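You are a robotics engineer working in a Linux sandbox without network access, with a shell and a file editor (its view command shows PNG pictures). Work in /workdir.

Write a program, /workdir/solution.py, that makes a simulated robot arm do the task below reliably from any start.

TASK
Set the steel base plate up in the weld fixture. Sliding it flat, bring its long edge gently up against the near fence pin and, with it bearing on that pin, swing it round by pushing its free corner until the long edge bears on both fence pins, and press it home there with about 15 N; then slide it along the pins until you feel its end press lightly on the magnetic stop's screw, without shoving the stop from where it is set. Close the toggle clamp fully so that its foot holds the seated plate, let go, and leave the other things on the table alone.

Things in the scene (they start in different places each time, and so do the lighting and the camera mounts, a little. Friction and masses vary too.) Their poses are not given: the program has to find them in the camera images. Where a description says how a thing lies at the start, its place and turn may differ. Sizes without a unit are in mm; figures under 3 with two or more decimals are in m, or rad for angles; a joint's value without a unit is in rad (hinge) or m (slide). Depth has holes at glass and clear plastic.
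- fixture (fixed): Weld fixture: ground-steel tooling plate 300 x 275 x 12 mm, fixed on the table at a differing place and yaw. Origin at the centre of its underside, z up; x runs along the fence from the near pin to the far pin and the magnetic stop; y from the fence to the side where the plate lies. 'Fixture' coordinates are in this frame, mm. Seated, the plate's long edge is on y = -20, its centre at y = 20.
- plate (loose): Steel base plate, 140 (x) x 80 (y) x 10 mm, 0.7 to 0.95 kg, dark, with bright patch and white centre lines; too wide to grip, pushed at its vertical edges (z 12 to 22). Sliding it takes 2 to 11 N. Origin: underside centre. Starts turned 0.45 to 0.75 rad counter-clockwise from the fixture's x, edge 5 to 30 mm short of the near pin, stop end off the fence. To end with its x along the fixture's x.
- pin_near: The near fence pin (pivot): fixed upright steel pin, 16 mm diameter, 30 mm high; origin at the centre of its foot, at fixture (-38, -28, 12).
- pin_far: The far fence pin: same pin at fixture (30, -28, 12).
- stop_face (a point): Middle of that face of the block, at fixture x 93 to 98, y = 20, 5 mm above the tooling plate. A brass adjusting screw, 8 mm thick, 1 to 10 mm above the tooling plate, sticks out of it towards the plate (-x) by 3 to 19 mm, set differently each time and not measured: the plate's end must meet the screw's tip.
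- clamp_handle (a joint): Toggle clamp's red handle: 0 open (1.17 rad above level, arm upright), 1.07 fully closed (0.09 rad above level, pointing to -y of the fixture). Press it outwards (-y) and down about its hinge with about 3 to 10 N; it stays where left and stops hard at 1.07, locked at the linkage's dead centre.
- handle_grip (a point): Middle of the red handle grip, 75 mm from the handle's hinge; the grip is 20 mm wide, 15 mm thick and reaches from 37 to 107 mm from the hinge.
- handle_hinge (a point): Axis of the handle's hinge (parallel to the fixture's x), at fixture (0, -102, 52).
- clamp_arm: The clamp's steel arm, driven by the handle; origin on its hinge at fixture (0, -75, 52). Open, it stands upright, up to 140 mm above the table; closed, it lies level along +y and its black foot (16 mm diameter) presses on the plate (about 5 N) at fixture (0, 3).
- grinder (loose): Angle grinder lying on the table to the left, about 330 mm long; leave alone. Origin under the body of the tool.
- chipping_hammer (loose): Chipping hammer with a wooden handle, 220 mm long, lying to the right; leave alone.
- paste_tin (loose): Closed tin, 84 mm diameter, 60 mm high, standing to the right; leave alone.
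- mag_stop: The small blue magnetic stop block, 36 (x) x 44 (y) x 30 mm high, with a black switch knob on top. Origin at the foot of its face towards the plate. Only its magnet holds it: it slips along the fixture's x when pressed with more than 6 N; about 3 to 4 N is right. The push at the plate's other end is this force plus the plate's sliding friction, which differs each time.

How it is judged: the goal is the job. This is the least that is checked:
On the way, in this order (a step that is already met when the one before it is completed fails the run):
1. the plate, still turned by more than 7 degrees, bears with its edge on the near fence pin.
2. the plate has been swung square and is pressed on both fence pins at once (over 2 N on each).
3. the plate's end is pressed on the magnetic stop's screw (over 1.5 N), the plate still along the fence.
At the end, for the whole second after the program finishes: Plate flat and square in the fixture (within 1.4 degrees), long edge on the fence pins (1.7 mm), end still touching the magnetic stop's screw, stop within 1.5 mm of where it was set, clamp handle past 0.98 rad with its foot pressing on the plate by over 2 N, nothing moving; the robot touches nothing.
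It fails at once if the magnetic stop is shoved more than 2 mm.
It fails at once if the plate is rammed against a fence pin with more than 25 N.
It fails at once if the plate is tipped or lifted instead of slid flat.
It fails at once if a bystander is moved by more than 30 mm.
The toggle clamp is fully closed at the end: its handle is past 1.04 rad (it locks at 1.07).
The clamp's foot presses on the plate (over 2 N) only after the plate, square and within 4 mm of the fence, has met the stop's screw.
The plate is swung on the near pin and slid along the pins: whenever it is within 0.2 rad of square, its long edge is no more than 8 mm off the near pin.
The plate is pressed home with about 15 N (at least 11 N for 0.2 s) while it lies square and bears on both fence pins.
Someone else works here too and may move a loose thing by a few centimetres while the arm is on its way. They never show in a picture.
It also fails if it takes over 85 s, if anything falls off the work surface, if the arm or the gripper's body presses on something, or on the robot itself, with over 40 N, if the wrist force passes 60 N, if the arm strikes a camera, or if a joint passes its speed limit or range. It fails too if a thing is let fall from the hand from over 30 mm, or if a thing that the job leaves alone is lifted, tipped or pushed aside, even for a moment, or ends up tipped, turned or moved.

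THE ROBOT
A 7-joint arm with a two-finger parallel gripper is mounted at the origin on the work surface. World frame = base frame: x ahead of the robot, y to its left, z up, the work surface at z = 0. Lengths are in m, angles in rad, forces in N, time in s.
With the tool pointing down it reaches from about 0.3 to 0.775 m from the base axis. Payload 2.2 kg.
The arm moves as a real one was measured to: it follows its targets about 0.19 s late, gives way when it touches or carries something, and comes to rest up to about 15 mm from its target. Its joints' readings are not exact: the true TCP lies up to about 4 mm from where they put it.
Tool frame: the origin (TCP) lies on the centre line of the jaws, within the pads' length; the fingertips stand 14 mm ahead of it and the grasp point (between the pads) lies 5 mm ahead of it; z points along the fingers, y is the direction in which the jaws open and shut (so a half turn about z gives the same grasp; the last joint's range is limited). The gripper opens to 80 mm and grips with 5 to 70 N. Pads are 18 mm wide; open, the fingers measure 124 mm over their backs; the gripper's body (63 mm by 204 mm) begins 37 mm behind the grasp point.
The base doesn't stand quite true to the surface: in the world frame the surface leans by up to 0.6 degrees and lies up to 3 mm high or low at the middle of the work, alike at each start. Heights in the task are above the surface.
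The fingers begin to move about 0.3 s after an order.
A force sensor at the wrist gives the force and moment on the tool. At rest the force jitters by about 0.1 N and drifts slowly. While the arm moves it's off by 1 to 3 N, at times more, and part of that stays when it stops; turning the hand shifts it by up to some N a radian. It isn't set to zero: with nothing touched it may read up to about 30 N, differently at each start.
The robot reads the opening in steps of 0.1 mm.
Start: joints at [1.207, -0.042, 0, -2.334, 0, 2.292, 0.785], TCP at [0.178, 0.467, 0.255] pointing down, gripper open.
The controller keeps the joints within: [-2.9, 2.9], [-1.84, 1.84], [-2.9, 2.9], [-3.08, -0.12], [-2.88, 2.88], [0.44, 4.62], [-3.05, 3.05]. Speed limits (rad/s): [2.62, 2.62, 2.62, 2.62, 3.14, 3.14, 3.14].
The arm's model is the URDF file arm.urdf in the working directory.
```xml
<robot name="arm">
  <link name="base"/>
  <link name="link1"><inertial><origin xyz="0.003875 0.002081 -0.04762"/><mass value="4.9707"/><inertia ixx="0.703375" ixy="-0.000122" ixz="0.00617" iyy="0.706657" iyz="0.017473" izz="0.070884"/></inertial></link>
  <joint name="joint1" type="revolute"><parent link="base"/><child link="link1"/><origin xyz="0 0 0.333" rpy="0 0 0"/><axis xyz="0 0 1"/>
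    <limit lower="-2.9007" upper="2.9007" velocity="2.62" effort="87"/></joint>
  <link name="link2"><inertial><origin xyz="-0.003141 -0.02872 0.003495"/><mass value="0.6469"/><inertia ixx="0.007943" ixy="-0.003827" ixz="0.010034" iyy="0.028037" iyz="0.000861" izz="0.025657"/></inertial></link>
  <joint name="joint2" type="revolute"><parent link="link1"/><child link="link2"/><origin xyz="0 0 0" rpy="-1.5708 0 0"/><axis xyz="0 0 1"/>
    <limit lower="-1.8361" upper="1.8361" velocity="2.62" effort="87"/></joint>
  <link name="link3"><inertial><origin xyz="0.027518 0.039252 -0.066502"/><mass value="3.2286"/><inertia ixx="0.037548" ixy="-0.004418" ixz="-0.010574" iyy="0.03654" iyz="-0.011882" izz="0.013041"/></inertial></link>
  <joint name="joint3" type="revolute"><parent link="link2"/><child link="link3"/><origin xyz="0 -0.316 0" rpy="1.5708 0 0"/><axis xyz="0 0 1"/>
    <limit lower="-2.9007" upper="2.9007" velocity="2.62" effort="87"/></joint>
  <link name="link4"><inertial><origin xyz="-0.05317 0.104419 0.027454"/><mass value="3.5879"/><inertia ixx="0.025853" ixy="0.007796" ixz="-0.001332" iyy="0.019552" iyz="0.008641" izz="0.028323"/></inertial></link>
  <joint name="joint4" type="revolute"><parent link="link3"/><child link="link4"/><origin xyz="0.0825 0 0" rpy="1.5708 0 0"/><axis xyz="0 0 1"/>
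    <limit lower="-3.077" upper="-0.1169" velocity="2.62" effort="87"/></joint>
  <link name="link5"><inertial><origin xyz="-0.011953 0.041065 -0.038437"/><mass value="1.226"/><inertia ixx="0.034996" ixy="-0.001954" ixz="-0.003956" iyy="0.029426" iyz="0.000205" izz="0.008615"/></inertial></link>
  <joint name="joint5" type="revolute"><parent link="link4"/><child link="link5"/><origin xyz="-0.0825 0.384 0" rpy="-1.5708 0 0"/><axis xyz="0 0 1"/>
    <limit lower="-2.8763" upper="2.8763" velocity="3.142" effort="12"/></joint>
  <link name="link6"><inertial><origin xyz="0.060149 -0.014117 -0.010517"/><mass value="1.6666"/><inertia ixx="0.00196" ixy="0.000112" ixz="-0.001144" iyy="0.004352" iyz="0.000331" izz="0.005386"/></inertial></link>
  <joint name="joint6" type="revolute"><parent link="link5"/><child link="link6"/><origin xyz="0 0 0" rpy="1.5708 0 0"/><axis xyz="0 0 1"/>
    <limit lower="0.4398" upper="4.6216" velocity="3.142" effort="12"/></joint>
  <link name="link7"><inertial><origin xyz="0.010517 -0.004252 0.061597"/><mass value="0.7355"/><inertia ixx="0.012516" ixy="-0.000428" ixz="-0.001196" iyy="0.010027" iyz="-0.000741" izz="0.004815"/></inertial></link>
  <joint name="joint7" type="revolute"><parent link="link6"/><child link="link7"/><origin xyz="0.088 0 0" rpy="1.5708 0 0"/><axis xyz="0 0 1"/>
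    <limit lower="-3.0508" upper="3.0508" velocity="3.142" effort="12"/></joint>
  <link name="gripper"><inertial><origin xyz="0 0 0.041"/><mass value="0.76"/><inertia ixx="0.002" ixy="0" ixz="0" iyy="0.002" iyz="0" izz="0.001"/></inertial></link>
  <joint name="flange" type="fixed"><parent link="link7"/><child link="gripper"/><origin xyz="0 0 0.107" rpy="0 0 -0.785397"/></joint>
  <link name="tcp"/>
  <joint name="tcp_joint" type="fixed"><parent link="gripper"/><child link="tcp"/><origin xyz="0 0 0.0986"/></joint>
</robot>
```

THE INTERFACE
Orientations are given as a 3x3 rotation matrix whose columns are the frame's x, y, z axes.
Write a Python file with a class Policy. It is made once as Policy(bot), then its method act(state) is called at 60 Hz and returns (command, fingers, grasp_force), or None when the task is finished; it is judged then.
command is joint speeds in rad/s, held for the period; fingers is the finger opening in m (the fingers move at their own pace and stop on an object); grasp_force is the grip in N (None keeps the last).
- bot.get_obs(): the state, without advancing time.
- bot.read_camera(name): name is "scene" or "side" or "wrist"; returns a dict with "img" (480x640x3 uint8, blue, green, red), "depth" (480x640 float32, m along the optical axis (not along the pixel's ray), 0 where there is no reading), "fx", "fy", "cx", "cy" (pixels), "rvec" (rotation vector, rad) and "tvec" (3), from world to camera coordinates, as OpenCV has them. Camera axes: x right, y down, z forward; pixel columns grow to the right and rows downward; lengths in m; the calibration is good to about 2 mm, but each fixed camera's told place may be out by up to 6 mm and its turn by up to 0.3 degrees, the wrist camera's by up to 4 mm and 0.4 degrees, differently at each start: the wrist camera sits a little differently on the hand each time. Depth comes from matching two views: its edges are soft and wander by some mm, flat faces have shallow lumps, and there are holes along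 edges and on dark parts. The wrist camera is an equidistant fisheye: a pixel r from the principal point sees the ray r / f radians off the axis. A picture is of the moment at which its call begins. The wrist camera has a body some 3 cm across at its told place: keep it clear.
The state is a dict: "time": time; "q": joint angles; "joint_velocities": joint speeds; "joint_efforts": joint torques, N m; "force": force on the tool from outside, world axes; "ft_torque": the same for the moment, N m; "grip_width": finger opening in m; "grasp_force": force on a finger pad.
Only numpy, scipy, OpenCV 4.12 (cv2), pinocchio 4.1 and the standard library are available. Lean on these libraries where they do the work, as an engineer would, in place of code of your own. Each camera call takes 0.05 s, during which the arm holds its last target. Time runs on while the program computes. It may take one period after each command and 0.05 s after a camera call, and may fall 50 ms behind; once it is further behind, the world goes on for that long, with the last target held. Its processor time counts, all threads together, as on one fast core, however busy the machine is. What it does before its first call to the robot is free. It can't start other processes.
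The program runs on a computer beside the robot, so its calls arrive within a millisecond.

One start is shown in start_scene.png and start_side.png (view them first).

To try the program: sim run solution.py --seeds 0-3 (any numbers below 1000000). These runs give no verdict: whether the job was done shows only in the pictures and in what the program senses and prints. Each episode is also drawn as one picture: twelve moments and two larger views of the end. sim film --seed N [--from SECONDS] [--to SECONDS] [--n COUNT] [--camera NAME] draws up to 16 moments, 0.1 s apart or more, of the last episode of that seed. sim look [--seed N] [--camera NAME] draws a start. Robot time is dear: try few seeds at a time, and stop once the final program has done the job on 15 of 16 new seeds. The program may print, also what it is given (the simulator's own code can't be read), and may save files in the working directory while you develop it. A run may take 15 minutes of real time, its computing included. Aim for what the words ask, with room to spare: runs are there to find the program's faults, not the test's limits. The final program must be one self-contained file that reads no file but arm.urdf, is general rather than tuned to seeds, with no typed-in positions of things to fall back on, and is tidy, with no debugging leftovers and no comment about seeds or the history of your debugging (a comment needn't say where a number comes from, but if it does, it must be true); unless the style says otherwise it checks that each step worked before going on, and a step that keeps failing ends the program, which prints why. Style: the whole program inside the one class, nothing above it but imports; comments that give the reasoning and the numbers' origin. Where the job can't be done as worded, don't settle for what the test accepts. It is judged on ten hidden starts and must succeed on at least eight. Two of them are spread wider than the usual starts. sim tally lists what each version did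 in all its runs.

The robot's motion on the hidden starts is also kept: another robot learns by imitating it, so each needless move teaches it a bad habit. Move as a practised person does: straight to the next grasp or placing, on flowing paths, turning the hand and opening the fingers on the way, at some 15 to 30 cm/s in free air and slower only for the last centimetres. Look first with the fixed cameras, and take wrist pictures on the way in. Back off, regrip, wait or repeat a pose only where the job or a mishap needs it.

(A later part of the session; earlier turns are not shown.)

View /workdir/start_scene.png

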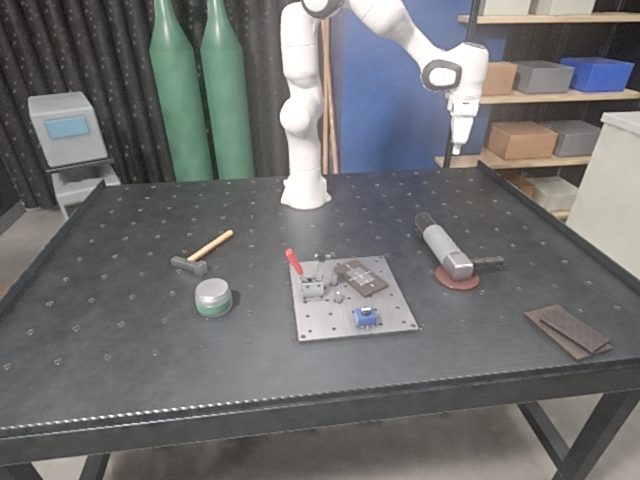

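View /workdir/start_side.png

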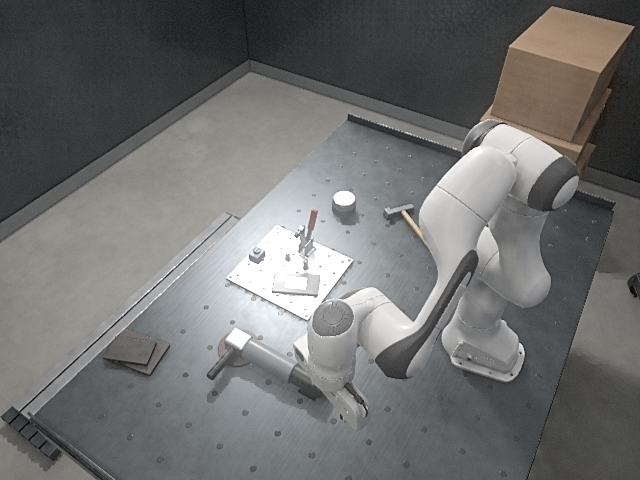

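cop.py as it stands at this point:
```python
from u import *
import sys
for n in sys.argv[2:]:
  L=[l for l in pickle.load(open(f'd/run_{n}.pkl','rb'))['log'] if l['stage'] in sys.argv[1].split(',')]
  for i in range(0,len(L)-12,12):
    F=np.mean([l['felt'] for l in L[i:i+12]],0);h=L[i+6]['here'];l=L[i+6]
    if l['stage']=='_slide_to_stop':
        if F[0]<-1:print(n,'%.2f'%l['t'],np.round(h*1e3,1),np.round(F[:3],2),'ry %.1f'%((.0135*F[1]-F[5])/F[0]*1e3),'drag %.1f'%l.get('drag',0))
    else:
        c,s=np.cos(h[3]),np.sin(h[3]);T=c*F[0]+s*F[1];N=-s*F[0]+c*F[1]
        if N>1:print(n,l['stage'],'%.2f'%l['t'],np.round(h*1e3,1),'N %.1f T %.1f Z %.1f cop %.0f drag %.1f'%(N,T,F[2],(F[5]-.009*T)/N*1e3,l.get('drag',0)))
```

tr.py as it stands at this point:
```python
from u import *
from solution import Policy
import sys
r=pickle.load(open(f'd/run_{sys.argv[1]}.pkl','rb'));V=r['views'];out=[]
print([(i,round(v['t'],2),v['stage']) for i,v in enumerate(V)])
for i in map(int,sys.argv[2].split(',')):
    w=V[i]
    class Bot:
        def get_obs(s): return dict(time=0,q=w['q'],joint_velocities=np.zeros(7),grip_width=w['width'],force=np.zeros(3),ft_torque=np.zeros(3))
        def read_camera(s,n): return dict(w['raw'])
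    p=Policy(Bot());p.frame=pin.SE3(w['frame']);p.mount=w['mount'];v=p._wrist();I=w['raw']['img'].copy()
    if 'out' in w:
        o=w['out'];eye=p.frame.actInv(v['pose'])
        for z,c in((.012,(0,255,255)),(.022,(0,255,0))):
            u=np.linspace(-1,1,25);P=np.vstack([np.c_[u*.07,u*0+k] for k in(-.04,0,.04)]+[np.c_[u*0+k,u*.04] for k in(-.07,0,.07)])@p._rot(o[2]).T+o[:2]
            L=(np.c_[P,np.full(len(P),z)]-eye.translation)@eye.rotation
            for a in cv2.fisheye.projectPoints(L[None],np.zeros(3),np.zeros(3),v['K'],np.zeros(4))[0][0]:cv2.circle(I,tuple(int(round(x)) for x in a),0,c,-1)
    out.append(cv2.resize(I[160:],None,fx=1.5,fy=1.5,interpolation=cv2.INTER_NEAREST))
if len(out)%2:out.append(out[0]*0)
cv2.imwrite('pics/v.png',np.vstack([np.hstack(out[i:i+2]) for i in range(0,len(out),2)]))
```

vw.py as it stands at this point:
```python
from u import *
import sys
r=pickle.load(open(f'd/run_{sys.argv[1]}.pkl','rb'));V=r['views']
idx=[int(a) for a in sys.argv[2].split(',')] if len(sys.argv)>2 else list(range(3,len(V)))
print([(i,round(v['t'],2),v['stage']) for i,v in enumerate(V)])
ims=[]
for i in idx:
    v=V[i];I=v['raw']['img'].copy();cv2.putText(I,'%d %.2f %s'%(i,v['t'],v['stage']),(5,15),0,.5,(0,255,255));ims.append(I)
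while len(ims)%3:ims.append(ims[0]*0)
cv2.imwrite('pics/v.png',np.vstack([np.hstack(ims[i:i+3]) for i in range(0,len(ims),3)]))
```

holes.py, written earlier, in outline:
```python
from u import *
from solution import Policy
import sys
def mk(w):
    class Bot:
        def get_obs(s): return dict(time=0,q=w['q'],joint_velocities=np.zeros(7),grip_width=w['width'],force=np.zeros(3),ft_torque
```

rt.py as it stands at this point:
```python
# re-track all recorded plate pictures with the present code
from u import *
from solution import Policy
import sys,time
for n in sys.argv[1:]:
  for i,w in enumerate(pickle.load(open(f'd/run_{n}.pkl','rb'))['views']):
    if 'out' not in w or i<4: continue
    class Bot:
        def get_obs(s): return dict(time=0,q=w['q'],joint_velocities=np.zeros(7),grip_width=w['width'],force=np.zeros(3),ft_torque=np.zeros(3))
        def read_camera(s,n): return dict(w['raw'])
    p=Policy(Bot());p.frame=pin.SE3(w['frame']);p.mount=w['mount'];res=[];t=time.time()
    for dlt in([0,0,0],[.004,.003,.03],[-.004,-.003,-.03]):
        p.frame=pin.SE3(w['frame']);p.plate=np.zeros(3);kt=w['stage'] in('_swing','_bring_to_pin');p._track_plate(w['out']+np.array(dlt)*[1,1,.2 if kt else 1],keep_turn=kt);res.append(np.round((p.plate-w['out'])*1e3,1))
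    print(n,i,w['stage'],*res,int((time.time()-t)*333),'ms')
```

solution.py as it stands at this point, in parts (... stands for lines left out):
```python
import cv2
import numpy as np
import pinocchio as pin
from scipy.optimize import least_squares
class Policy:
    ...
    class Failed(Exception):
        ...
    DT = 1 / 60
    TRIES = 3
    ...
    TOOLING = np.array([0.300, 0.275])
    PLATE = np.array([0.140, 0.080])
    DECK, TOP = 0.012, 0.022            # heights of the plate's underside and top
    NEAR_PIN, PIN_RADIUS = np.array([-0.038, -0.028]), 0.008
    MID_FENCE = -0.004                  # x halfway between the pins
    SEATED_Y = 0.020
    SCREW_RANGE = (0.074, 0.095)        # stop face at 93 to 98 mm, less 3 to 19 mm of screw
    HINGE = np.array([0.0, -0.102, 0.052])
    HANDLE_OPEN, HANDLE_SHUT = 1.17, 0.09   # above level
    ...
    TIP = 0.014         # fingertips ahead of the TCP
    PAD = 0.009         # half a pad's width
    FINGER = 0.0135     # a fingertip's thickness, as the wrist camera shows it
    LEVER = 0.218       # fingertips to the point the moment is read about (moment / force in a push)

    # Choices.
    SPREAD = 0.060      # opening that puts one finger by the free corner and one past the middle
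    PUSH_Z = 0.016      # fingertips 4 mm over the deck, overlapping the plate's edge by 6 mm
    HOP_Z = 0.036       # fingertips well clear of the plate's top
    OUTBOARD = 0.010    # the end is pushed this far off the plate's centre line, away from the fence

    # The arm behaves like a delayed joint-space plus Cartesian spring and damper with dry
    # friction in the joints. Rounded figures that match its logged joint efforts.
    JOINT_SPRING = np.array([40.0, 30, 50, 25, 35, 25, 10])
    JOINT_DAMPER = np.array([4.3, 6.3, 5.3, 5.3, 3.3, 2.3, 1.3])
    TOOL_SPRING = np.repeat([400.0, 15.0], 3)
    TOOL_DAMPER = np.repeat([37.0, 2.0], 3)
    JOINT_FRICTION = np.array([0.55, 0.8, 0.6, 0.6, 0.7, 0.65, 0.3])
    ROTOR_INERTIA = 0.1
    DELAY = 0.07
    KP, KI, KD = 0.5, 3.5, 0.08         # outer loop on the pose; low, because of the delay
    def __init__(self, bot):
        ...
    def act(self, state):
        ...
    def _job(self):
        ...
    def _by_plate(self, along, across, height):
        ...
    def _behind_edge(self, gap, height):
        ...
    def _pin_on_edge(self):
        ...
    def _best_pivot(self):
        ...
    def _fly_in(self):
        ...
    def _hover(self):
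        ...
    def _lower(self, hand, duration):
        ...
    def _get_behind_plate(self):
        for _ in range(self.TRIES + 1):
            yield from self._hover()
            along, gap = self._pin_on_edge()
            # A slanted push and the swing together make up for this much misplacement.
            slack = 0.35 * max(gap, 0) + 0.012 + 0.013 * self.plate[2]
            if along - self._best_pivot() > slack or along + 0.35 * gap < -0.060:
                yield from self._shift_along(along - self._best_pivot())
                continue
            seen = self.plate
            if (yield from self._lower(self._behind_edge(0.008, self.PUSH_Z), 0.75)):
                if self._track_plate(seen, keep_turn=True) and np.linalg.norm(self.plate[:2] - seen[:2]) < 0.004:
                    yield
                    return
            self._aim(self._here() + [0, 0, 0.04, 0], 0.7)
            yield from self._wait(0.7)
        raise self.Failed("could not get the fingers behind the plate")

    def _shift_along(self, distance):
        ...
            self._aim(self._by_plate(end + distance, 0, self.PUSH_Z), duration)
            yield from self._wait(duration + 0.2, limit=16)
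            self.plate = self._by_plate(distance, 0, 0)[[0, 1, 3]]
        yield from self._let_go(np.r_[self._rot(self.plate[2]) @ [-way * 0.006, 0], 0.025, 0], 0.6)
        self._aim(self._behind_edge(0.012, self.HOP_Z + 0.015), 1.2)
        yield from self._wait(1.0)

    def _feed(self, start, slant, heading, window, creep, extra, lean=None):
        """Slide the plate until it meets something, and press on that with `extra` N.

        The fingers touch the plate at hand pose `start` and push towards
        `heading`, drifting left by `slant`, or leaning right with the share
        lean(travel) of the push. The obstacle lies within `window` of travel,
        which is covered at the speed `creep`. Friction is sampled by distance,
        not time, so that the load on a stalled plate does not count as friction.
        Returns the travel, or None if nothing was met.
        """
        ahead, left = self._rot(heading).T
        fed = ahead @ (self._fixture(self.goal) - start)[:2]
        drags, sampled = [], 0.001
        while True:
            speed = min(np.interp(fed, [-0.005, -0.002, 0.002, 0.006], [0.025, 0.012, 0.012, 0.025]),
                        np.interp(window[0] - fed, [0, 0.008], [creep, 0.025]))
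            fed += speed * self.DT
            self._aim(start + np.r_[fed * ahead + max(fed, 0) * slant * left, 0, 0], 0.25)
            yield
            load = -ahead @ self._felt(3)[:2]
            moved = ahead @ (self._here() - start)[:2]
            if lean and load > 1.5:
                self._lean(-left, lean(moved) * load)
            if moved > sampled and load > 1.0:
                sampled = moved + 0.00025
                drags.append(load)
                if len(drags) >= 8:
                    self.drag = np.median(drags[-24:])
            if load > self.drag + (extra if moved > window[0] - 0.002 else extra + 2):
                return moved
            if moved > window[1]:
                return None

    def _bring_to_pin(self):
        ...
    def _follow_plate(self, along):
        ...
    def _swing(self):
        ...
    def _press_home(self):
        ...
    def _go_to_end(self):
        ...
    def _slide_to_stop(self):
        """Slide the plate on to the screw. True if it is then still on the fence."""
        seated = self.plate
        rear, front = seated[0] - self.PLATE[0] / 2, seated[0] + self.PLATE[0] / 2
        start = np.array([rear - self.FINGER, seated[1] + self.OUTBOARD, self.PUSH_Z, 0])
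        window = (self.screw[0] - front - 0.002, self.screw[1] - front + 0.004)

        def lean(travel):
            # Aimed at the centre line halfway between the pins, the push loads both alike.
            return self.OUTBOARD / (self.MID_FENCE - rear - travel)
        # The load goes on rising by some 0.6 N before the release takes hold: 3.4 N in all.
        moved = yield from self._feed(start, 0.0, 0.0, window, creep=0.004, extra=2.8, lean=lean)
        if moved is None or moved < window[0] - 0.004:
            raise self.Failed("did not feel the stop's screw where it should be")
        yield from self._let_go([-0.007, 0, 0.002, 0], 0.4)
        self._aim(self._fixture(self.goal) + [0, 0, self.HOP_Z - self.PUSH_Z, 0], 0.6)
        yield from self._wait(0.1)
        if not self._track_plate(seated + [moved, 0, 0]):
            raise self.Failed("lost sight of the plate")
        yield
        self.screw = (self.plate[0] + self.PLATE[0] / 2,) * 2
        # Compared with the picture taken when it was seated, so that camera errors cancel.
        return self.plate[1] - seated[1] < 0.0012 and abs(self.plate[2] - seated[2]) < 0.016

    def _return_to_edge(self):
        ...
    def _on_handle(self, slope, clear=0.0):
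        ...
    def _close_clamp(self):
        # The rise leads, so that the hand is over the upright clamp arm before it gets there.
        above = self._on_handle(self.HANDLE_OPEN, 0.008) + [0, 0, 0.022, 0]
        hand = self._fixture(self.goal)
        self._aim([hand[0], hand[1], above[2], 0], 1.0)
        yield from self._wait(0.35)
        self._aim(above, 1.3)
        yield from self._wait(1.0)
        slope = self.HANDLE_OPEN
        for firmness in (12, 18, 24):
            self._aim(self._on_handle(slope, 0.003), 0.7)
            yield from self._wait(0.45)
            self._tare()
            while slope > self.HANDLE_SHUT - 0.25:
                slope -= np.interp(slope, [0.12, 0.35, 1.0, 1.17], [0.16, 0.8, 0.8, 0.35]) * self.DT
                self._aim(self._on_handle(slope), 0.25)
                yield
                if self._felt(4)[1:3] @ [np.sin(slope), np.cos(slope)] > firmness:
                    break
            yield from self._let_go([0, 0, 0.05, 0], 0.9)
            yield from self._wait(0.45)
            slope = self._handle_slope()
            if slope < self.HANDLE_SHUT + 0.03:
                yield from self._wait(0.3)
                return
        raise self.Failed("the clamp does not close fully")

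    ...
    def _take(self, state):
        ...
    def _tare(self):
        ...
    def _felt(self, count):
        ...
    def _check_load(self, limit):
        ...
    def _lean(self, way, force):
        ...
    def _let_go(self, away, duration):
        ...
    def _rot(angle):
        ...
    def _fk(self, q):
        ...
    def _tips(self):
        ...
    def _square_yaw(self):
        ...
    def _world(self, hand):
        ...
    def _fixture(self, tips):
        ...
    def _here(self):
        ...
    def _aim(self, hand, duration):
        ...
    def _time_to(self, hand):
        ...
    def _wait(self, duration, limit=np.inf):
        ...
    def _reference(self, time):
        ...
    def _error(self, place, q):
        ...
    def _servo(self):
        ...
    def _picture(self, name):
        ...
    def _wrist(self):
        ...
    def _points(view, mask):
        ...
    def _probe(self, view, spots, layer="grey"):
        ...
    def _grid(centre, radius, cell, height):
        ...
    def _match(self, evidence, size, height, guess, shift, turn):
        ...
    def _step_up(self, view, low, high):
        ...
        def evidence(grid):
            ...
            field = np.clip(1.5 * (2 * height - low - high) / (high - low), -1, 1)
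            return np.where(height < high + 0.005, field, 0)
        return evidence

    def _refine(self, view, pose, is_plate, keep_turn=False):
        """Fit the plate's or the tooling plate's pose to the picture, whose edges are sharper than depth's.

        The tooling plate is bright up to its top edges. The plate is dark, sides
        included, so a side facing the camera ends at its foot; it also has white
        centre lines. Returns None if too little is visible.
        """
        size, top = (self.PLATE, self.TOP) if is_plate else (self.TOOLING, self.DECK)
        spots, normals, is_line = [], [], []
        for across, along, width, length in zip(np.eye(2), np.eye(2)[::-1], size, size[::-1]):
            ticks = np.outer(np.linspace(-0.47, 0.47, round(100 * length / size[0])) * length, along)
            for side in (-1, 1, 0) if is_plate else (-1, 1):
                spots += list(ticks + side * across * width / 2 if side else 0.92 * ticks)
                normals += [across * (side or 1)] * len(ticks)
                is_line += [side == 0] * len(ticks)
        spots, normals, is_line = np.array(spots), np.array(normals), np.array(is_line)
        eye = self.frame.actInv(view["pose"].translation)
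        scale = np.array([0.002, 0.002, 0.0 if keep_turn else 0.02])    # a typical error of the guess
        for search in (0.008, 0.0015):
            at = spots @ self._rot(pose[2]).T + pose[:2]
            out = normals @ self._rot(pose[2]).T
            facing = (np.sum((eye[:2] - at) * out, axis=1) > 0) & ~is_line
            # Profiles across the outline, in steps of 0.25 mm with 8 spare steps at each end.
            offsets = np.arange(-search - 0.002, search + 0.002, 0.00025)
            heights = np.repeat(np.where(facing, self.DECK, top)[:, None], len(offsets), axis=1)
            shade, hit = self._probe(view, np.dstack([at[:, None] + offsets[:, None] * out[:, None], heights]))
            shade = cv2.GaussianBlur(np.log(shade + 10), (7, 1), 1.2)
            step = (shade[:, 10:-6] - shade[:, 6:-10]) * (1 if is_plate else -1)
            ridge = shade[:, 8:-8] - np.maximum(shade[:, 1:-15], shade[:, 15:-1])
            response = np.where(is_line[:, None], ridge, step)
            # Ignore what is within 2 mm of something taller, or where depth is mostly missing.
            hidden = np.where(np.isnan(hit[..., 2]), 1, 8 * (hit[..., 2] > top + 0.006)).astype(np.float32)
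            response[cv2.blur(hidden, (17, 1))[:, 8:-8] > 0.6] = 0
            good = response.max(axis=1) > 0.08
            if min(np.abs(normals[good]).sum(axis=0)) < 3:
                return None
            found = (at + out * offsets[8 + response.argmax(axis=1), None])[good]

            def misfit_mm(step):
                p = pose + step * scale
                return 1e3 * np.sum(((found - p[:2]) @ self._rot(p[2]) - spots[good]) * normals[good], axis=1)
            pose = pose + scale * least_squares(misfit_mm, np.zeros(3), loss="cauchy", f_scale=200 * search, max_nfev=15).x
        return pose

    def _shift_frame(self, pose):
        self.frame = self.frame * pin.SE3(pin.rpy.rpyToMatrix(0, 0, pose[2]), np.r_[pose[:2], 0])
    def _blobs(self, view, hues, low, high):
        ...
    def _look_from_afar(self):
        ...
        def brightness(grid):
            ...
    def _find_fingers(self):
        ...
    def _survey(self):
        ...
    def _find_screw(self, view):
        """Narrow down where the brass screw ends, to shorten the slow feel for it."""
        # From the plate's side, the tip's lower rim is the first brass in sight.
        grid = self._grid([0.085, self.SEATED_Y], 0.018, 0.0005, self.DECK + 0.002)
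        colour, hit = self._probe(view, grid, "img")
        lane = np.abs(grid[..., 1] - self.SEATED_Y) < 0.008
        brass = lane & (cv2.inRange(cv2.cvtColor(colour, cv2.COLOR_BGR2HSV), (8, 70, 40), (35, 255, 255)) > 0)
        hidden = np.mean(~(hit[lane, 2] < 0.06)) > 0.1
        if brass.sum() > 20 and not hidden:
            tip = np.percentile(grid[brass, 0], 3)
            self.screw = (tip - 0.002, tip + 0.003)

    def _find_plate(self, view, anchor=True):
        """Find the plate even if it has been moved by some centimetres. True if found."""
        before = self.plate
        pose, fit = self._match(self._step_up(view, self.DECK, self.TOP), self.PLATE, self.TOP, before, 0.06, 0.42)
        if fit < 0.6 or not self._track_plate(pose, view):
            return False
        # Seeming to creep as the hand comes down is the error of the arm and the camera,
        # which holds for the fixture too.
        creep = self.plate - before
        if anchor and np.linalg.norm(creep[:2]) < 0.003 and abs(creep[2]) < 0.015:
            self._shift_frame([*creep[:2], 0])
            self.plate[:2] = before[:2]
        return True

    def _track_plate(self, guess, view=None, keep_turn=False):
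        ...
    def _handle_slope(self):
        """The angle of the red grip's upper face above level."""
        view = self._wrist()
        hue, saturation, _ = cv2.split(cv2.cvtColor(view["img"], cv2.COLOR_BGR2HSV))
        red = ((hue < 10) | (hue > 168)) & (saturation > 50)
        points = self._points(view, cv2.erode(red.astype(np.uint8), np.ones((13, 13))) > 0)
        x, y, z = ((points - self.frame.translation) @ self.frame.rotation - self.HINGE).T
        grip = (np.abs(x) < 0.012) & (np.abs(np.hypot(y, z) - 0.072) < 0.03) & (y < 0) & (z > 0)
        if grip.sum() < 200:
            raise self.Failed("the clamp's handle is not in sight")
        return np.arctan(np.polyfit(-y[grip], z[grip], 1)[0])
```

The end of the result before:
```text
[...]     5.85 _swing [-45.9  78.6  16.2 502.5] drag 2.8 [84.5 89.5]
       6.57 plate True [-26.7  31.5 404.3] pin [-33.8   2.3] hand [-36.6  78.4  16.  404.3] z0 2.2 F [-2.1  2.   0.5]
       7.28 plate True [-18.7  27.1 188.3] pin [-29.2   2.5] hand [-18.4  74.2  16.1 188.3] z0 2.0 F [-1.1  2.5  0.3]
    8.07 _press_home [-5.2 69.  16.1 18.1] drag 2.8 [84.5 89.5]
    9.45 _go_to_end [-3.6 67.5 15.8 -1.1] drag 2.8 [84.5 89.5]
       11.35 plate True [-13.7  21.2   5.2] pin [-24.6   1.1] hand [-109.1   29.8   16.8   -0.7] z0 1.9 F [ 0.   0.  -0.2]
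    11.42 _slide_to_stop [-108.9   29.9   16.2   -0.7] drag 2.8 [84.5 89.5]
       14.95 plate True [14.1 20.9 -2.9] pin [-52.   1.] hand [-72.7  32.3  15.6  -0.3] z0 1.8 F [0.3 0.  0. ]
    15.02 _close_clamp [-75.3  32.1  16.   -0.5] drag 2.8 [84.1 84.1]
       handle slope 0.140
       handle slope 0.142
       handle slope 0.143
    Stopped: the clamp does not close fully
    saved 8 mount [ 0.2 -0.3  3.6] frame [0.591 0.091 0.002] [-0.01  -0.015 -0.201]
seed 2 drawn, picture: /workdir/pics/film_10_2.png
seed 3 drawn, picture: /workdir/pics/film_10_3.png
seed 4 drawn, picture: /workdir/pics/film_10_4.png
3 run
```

```bash
cd /workdir; python3 cop.py _slide_to_stop 7 9 | head -40; python3 holes.py 7 9 8 | grep -v "^  hole -0.125"; python3 pl.py 8 14; python3 tr.py 9 6,7,8,9; cp pics/v.png pics/v1.png; python3 vw.py 8 12,13,15
```

View /workdir/pics/p.png

View /workdir/pics/v1.png

View /workdir/pics/v.png

```text
7 12.10 [-97.6  33.1  15.6   0.6] [-1.64  0.26  0.72] ry 8.5 drag 4.3
7 12.30 [-97.5  33.1  15.7   0.6] [-3.33  0.13  1.3 ] ry 6.2 drag 4.3
7 12.50 [-97.3  33.1  15.7   1.4] [-6.46  0.5   2.48] ry 4.4 drag 4.3
7 12.70 [-93.7  33.5  15.7   2.1] [-6.54  0.95  2.04] ry 2.5 drag 4.3
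7 12.90 [-85.4  33.4  15.6   1. ] [-6.21  1.06  1.94] ry 2.6 drag 6.3
7 13.10 [-79.7  33.7  15.5  -0. ] [-6.11  0.95  1.38] ry 2.9 drag 6.2
7 13.30 [-76.7  34.   15.5  -1.2] [-6.56  0.86  1.95] ry 1.8 drag 6.1
7 13.50 [-76.4  34.   15.5  -1.4] [-7.77  0.71  2.77] ry 1.9 drag 6.1
7 13.70 [-76.4  34.   15.5  -1.4] [-8.36  1.1   2.37] ry 1.5 drag 6.1
7 13.90 [-76.3  34.   15.6  -1.5] [-9.08  1.46  1.65] ry 1.8 drag 6.1
7 14.10 [-76.7  34.   15.5  -1.3] [-3.5   1.08  0.49] ry 1.0 drag 6.1
9 12.45 [-98.2  31.   15.6  -0.8] [-2.83 -0.29  2.11] ry 8.5 drag 2.9
9 12.65 [-97.3  31.   15.7  -0.8] [-3.86  0.42  1.49] ry 6.0 drag 2.9
9 12.85 [-91.1  31.3  15.7  -0.9] [-3.49  0.45  1.1 ] ry 4.5 drag 3.6
9 13.05 [-84.6  31.8  15.6  -0.8] [-3.39  0.36  1.08] ry 2.6 drag 3.5
9 13.25 [-78.7  32.1  15.6  -0.8] [-3.27  0.27  0.85] ry -0.2 drag 3.4
9 13.45 [-73.3  32.4  15.6  -0.8] [-3.13  0.25  0.76] ry -1.1 drag 3.3
9 13.65 [-69.4  32.4  15.6  -1.2] [-3.06  0.32  0.06] ry -1.7 drag 3.1
9 13.85 [-67.4  32.2  15.6  -1.6] [-3.08  0.4   0.54] ry -0.2 drag 3.1
9 14.05 [-66.2  32.1  15.6  -2. ] [-2.95  0.47  0.02] ry -0.6 drag 3.1
9 14.25 [-65.5  32.   15.6  -2.2] [-2.85  0.47 -0.45] ry -0.5 drag 3.1
9 14.45 [-64.8  31.9  15.6  -2.2] [-2.92  0.44 -0.31] ry -2.1 drag 3.1
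9 14.65 [-64.1  31.8  15.6  -1.3] [-2.98  0.48 -0.23] ry 1.3 drag 3.0
9 14.85 [-63.3  31.7  15.6  -0.6] [-3.08  0.51 -0.16] ry 0.4 drag 3.0
9 15.05 [-63.   31.6  15.6  -0.1] [-3.92  0.58  0.6 ] ry -0.1 drag 3.0
9 15.25 [-62.9  31.6  15.7   0.3] [-4.53  0.88  0.47] ry -0.1 drag 3.0
9 15.45 [-62.9  31.6  15.7   0.5] [-5.52  1.04  0.78] ry 0.6 drag 3.0
9 15.65 [-62.9  31.5  15.7   0.6] [-4.67  1.11  0.75] ry -0.8 drag 3.0
9 24.07 [-63.5  30.8  16.3  -0.9] [-1.37 -0.17  0.95] ry 8.1 drag 3.0
9 24.27 [-63.4  30.8  16.3  -1. ] [-2.4  -0.05  1.56] ry 7.5 drag 3.0
9 24.47 [-63.3  30.8  16.3  -1. ] [-3.67  0.39  2.43] ry 6.7 drag 3.0
9 24.67 [-63.1  30.8  16.4  -1.1] [-5.13  0.89  3.31] ry 5.6 drag 3.0
9 24.87 [-63.1  30.8  16.3  -1. ] [-3.95  0.72  2.48] ry 5.5 drag 3.0
  hole -0.075 0.11 [-3.63  2.39] 1198
  hole -0.025 0.11 [-3.34  2.58] 1204
7 _go_to_end [-12.3414  22.3671   6.3437] tilt [-0.0019  0.0019  0.012 ] toolR [-3.1392 -0.0002  1.3679]
  hole -0.075 0.055 [-3.79  1.85] 1159
  hole -0.075 0.11 [-3.95  1.88] 1180
  hole -0.025 0.11 [-3.76  2.07] 1174
  hole 0.025 0.11 [-3.78  2.22] 1141
7 _slide_to_stop [ 7.5945 22.4847 -4.9234] tilt [-0.0015  0.0013  0.0116] toolR [ 3.1403 -0.0015  1.3669]
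  hole -0.075 0.11 [-1.28  0.61] 1205
  hole -0.025 0.11 [-1.39  0.7 ] 1209
9 _go_to_end [-14.6363  21.2561   8.0054] tilt [-0.0022  0.0024  0.0114] toolR [-3.1394 -0.0003  1.6173]
  hole -0.075 0.055 [-1.14 -0.16] 1267
  hole -0.075 0.11 [-1.3  -0.02] 1207
  hole -0.025 0.11 [-1.15  0.06] 1197
  hole 0.025 0.11 [-1.15  0.13] 1294
9 _slide_to_stop [20.7027 20.4678 -9.2767] tilt [-0.002   0.0026  0.0117] toolR [3.1404 0.0004 1.6187]
  hole -0.075 0.055 [-1.12 -0.1 ] 1266
  hole -0.025 0.11 [-1.09  0.24] 1209
  hole 0.025 0.11 [-1.1   0.31] 1297
9 _go_to_end [20.5729 20.359   4.4454] tilt [-0.002   0.0026  0.0118] toolR [-3.1393 -0.0003  1.6172]
  hole -0.075 0.055 [-1.14 -0.2 ] 1271
  hole -0.025 0.11 [-1.13  0.07] 1192
  hole 0.025 0.11 [-1.09  0.13] 1298
9 _slide_to_stop [20.7668 20.3039  4.5311] tilt [-0.0021  0.0025  0.0118] toolR [ 3.1414 -0.0004  1.6171]
  hole -0.075 0.11 [-1.5  1.1] 1218
  hole -0.025 0.11 [-1.54  1.21] 1200
8 _go_to_end [-13.6635  21.2341   5.2115] tilt [-0.0026  0.0013  0.0118] toolR [-3.1388 -0.0002  1.3688]
  hole -0.075 0.055 [-1.22  0.32] 1165
  hole -0.075 0.11 [-1.45  0.42] 1211
  hole -0.025 0.11 [-1.42  0.54] 1198
  hole 0.025 0.11 [-1.61  0.69] 1181
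8 _slide_to_stop [14.1007 20.8543 -2.914 ] tilt [-0.0022  0.0006  0.0118] toolR [ 3.1403 -0.0005  1.3692]
[(0, 0.0, 'init'), (1, 0.0, 'init'), (2, 0.0, 'init'), (3, 1.87, '_fly_in'), (4, 2.58, '_get_behind_plate'), (5, 2.95, '_get_behind_plate'), (6, 3.77, '_get_behind_plate'), (7, 6.02, '_bring_to_pin'), (8, 6.73, '_swing'), (9, 7.45, '_swing'), (10, 11.48, '_go_to_end'), (11, 15.87, '_slide_to_stop'), (12, 22.43, '_go_to_end'), (13, 25.07, '_slide_to_stop'), (14, 30.37, '_close_clamp'), (15, 30.68, 'end'), (16, 30.68, 'end'), (17, 30.68, 'end')]
[(0, 0.0, 'init'), (1, 0.0, 'init'), (2, 0.0, 'init'), (3, 1.85, '_fly_in'), (4, 2.57, '_get_behind_plate'), (5, 2.93, '_get_behind_plate'), (6, 3.75, '_get_behind_plate'), (7, 5.85, '_bring_to_pin'), (8, 6.57, '_swing'), (9, 7.28, '_swing'), (10, 11.35, '_go_to_end'), (11, 14.95, '_slide_to_stop'), (12, 20.25, '_close_clamp'), (13, 22.82, '_close_clamp'), (14, 25.55, '_close_clamp'), (15, 26.47, 'end'), (16, 26.47, 'end'), (17, 26.47, 'end')]
```

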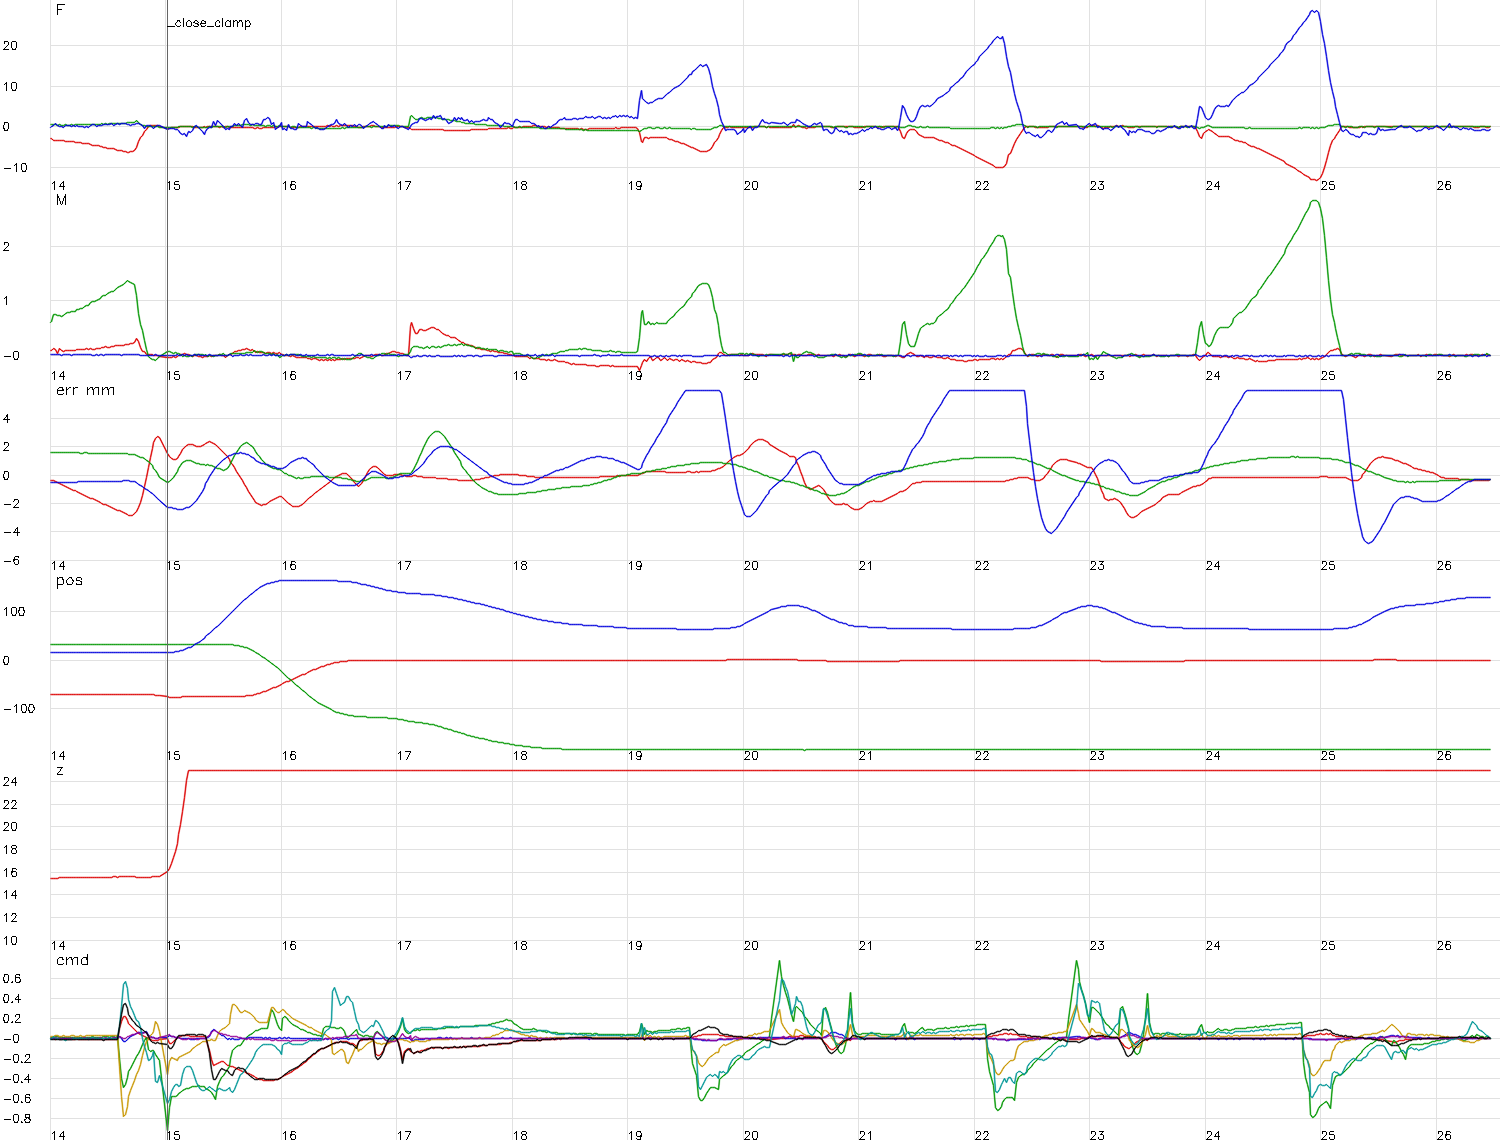

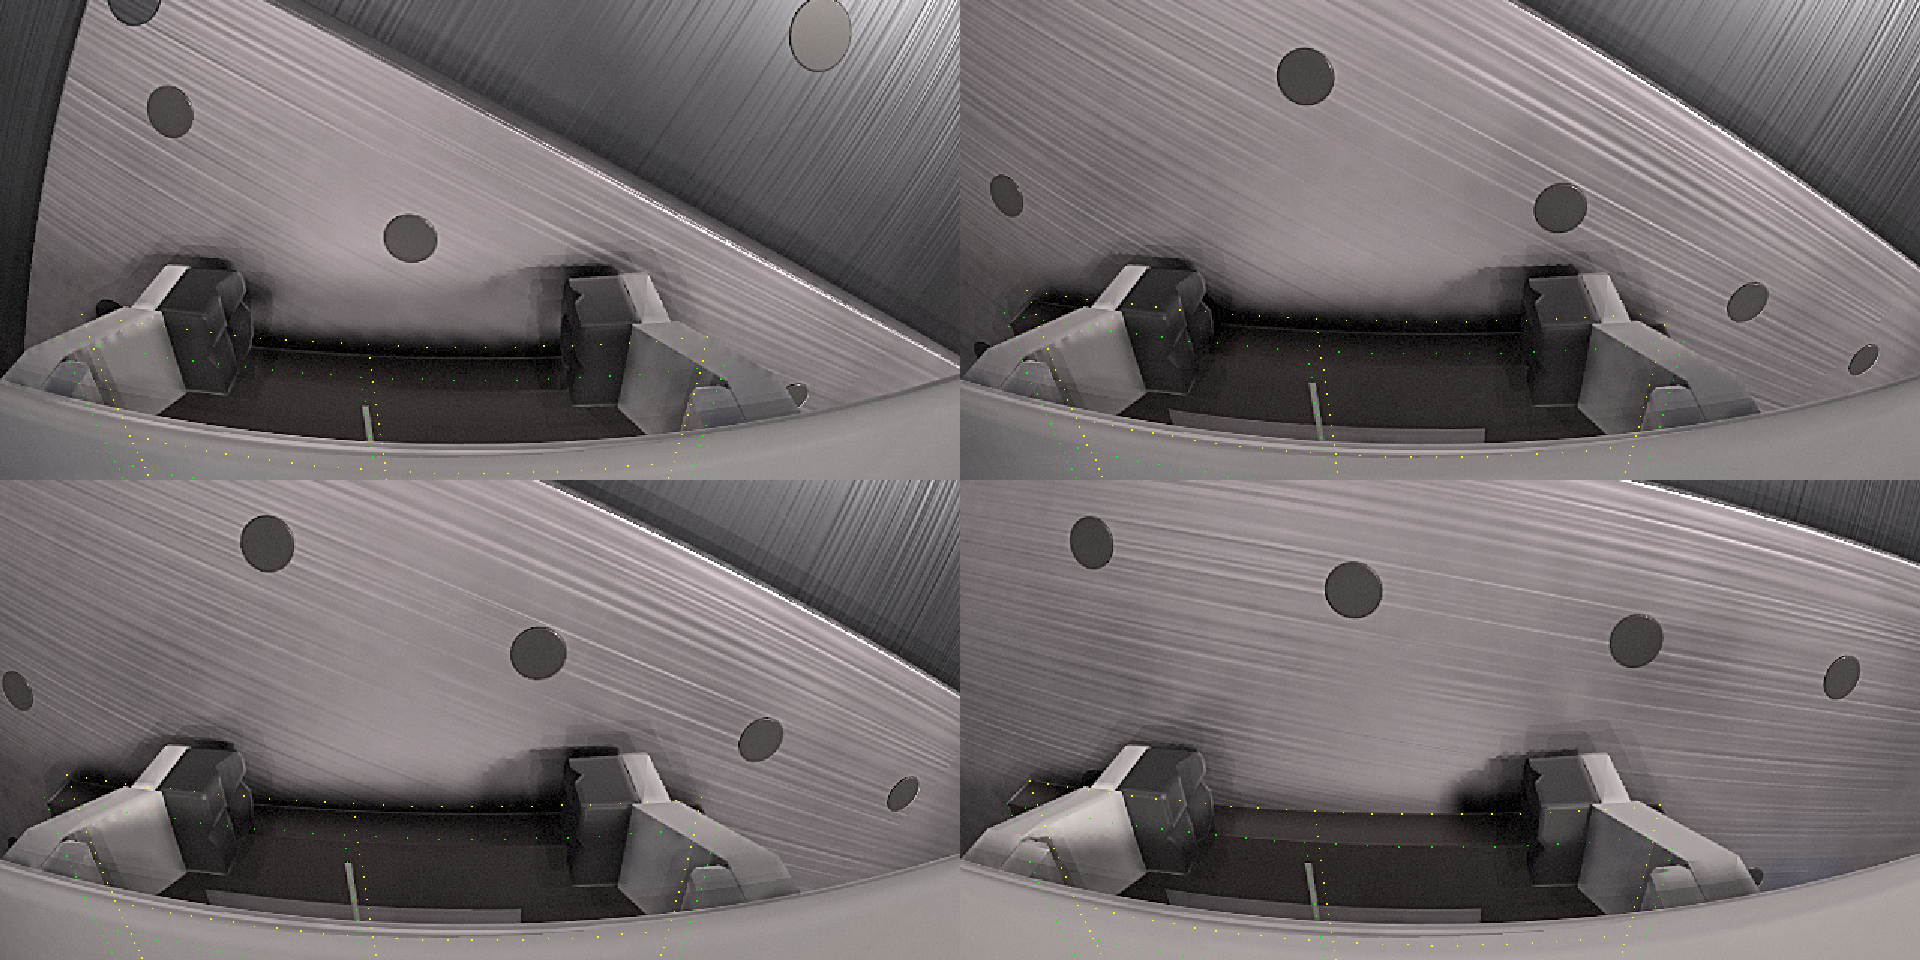

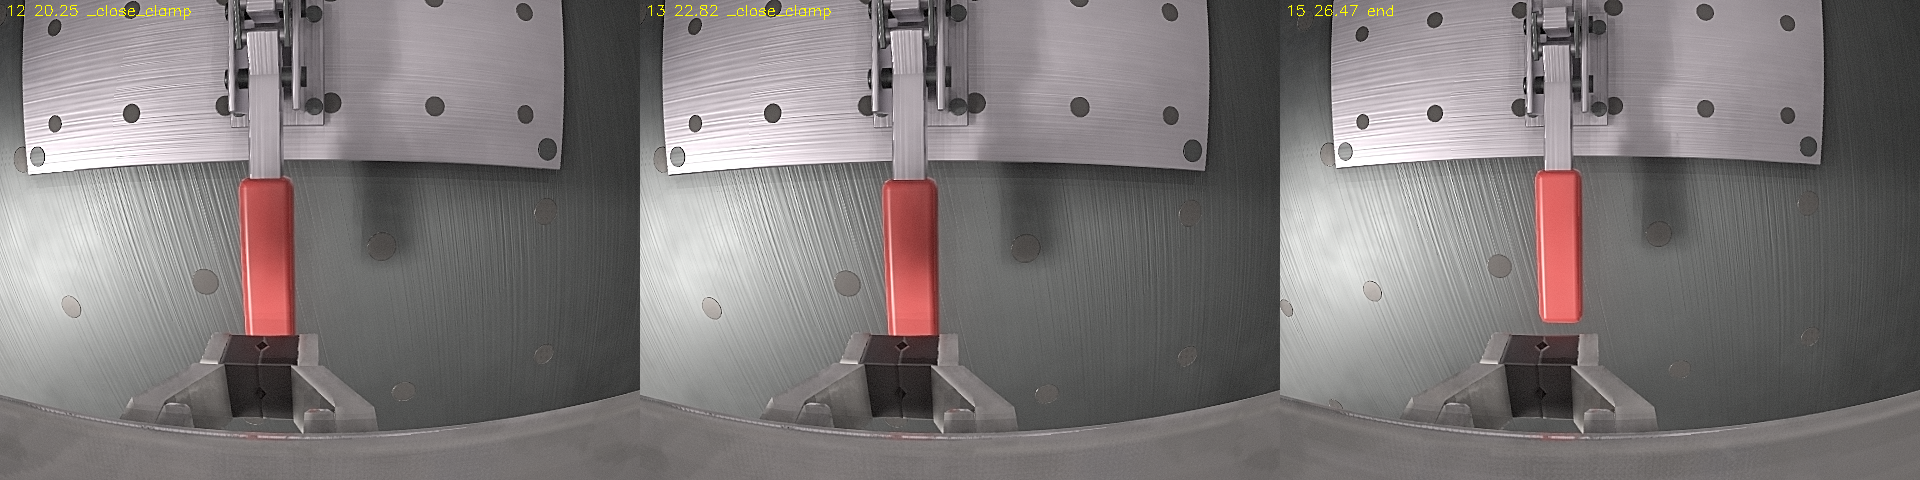

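```bash
cd /workdir; python3 - <<'E'
s=open('solution.py').read()
def rep(a,b):
    global s
    assert a in s,a
    s=s.replace(a,b)
rep('''    OUTBOARD = 0.010    # the end is pushed this far off the plate's centre line, away from the fence
''','''    OUTBOARD = 0.005    # the end is pushed this far off the plate's centre line, away from the fence
''')
rep("extra, lean=None):","extra, lean=0.0):")
rep("lean(travel) of the push.","`lean` of the push.");rep("lean(moved) * load","lean * load")
rep('''
        def lean(travel):
            # Aimed at the centre line halfway between the pins, the push loads both alike.
            return self.OUTBOARD / (self.MID_FENCE - rear - travel)
''','''        # Leaning towards the fence from just outboard keeps the plate on both pins.
''')
rep("lean=lean)","lean=0.22)")
rep("seated[1] + self.OUTBOARD, self.PUSH_Z, 0])","seated[1] + self.OUTBOARD, self.PUSH_Z, seated[2]])")
rep("(tip - 0.002, tip + 0.003)","(tip - 0.003, tip + 0.003)")
rep("np.linalg.norm(creep[:2]) < 0.003","np.linalg.norm(creep[:2]) < 0.005")
rep("self.plate[:2] - seen[:2]) < 0.004","self.plate[:2] - seen[:2]) < 0.005")
rep("(12, 18, 24)","(12, 17, 22)")
rep("self._let_go([0, 0, 0.05, 0], 0.9)","self._let_go([0, -0.005, 0.06, 0], 0.9)")
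rep('''        grip = (np.abs(x) < 0.012) & (np.abs(np.hypot(y, z) - 0.072) < 0.03) & (y < 0) & (z > 0)
''','''        # Leave out the grip's ends, where depth blurs into the bar and the fingertips.
        grip = (np.abs(x) < 0.012) & (np.abs(np.hypot(y, z) - 0.068) < 0.024) & (y < 0) & (z > 0)
''')
rep('''        return np.arctan(np.polyfit(-y[grip], z[grip], 1)[0])''','''        out, up = cv2.fitLine(np.c_[-y[grip], z[grip]].astype(np.float32) * 1e3, cv2.DIST_WELSCH, 1.0, 0.01, 0.001)[:2, 0]
        return np.arctan(up / out)''')
rep('''            facing = (np.sum((eye[:2] - at) * out, axis=1) > 0) & ~is_line
''','''            facing = (np.sum((eye[:2] - at) * out, axis=1) > 0) & ~is_line & is_plate
''')
rep("np.where(facing, self.DECK, top)","np.where(facing, middle, top)")
rep('''        eye = self.frame.actInv(view["pose"].translation)
''','''        eye, middle = self.frame.actInv(view["pose"].translation), (self.DECK + self.TOP) / 2
''')
rep('''            response = np.where(is_line[:, None], ridge, step)
''','''            level = np.nan_to_num(1 - np.abs(hit[:, 8:-8, 2] - middle) / 0.002)
            response = np.select([is_line[:, None], facing[:, None]], [ridge, level], step)
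''')
rep('''                return 1e3 * np.sum(((found - p[:2]) @ self._rot(p[2]) - spots[good]) * normals[good], axis=1)''','''                return 1e3 * trust * np.sum(((found - p[:2]) @ self._rot(p[2]) - spots[good]) * normals[good], axis=1)''')
rep('''[good]

            def misfit''','''[good]
            trust = np.where(facing, 0.3, 1.0)[good]

            def misfit''')
rep('''        The tooling plate is bright up to its top edges. The plate is dark, sides
        included, so a side facing the camera ends at its foot; it also has white
        centre lines. Returns None if too little is visible.
''','''        The tooling plate is bright up to its top edges. The plate is dark and has
        white centre lines. A side of it that faces the camera merges with its
        reflection in the deck, so that one is taken from depth, at half height,
        and trusted less. Returns None if too little is visible.
''')
open('solution.py','w').write(s)
E
sed -i "s/kt=w\['stage'\] in('_swing','_bring_to_pin')/kt=w['stage'] in('_swing','_bring_to_pin') or i==6/" rt.py;python3 rt.py 6 7 8 9
cat > hs.py <<'E'
from holes import *
for n in sys.argv[1:]:
    for w in pickle.load(open(f'd/run_{n}.pkl','rb'))['views']:
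        if w['name']=='wrist' and w['stage'] in('_close_clamp','end'):print(n,w['stage'],mk(w)._handle_slope())
E
python3 hs.py 4 6 7 8 9
```

```text
6 4 _get_behind_plate [-0.1  0.1 -0.1] [-0.1  0.1  0.1] [-0.1  0.1  0.1] 22 ms
6 5 _get_behind_plate [-0.1  0.2  2.2] [-0.1  0.1  2.5] [-0.1  0.2  2.5] 16 ms
6 6 _get_behind_plate [-0.1  0.1  0. ] [0.1 0.2 6. ] [-0.4  0.  -6. ] 16 ms
6 7 _bring_to_pin [-0.   0.2  0. ] [0.1 0.2 6. ] [-0.2  0.1 -6. ] 16 ms
6 8 _swing [-0.1  0.1  0. ] [0.1 0.1 6. ] [-0.3  0.1 -6. ] 16 ms
6 9 _swing [-0.1  0.3  0. ] [0.1 0.3 6. ] [-0.3  0.3 -6. ] 16 ms
6 10 _go_to_end [-0.   0.2 -0.4] [-0.   0.1 -1. ] [-0.1  0.1 -0.6] 13 ms
6 11 _slide_to_stop [0.  0.1 0.1] [0.1 0.1 0.5] [0.  0.1 0.5] 12 ms
7 4 _get_behind_plate [-0.1  0.2  1.1] [-0.1  0.2  0.9] [-0.1  0.1  0.9] 13 ms
7 5 _get_behind_plate [-0.   0.1  2.8] [-0.   0.1  2.5] [-0.1  0.1  2.6] 12 ms
7 6 _get_behind_plate [-0.2  0.3  0. ] [0.  0.3 6. ] [-0.4  0.3 -6. ] 15 ms
7 7 _bring_to_pin [0.1 0.2 0. ] [0.2 0.2 6. ] [-0.1  0.1 -6. ] 15 ms
7 8 _swing [-0.1  0.2  0. ] [0.1 0.3 6. ] [-0.3  0.2 -6. ] 16 ms
7 9 _go_to_end [-0.2 -0.1 -2.4] [-0.2 -0.1 -2.4] [-0.2 -0.1 -2. ] 12 ms
7 10 _slide_to_stop [-0.   0.  -1.4] [-0.   0.  -2.2] [-0.   0.  -2.1] 12 ms
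8 4 _get_behind_plate [-0.1  0.1 -0.5] [-0.1  0.1 -0.3] [-0.1  0.1 -0.5] 13 ms
8 5 _get_behind_plate [-0.   0.1  1.9] [-0.   0.1  2. ] [-0.   0.1  2. ] 10 ms
8 6 _get_behind_plate [ 0.9 -1.6  0. ] [ 1.1 -1.6  6. ] [ 0.7 -1.7 -6. ] 13 ms
8 7 _bring_to_pin [ 1.1 -2.3  0. ] [ 1.4 -2.2  6. ] [ 1.  -2.4 -6. ] 14 ms
8 8 _swing [ 0.8 -1.9  0. ] [ 1.1 -1.8  6. ] [ 0.7 -1.8 -6. ] 14 ms
8 9 _swing [ 0.3 -2.7  0. ] [ 0.6 -2.8  6. ] [ 0.3 -2.7 -6. ] 14 ms
8 10 _go_to_end [-0.  -0.1 -0.4] [-0.  -0.1 -0.7] [ 0.  -0.1 -0.7] 10 ms
8 11 _slide_to_stop [-0.1 -0.  -0.2] [-0.1 -0.   0.3] [-0.1 -0.   0.6] 10 ms
9 4 _get_behind_plate [-0.   0.1 -0.4] [-0.   0.1 -0.6] [-0.   0.1 -0.6] 15 ms
9 5 _get_behind_plate [-0.   0.1  0.6] [-0.   0.1  0.4] [-0.   0.1  0.5] 12 ms
9 6 _get_behind_plate [ 1.4 -2.6  0. ] [ 1.6 -2.5  6. ] [ 1.2 -2.6 -6. ] 15 ms
9 7 _bring_to_pin [ 1.4 -2.7  0. ] [ 1.5 -2.6  6. ] [ 1.3 -2.7 -6. ] 15 ms
9 8 _swing [ 0.6 -1.4  0. ] [ 0.8 -1.4  6. ] [ 0.5 -1.6 -6. ] 16 ms
9 9 _swing [-0.   0.3  0. ] [0.2 0.3 6. ] [-0.2  0.2 -6. ] 15 ms
9 10 _go_to_end [ 0.  -0.1 -3. ] [ 0.  -0.  -3.1] [ 0.  -0.1 -2.9] 12 ms
9 11 _slide_to_stop [ 0.   0.  -0.3] [ 0.1  0.  -0.1] [ 0.   0.  -0.3] 12 ms
9 12 _go_to_end [ 0.  -0.  -1.6] [ 0.  -0.  -1.1] [ 0.   0.  -0.6] 12 ms
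9 13 _slide_to_stop [ 0.1  0.  -0.8] [ 0.  -0.  -0.5] [ 0.  -0.  -1.2] 12 ms
4 end 0.093990706
6 _close_clamp 0.09250787
6 end 0.09371286
7 _close_clamp 0.095938854
7 end 0.09280366
8 _close_clamp 0.09535016
8 _close_clamp 0.0950852
8 _close_clamp 0.09644472
8 end 0.092400365
9 _close_clamp 0.09443884
9 end 0.09317921
```

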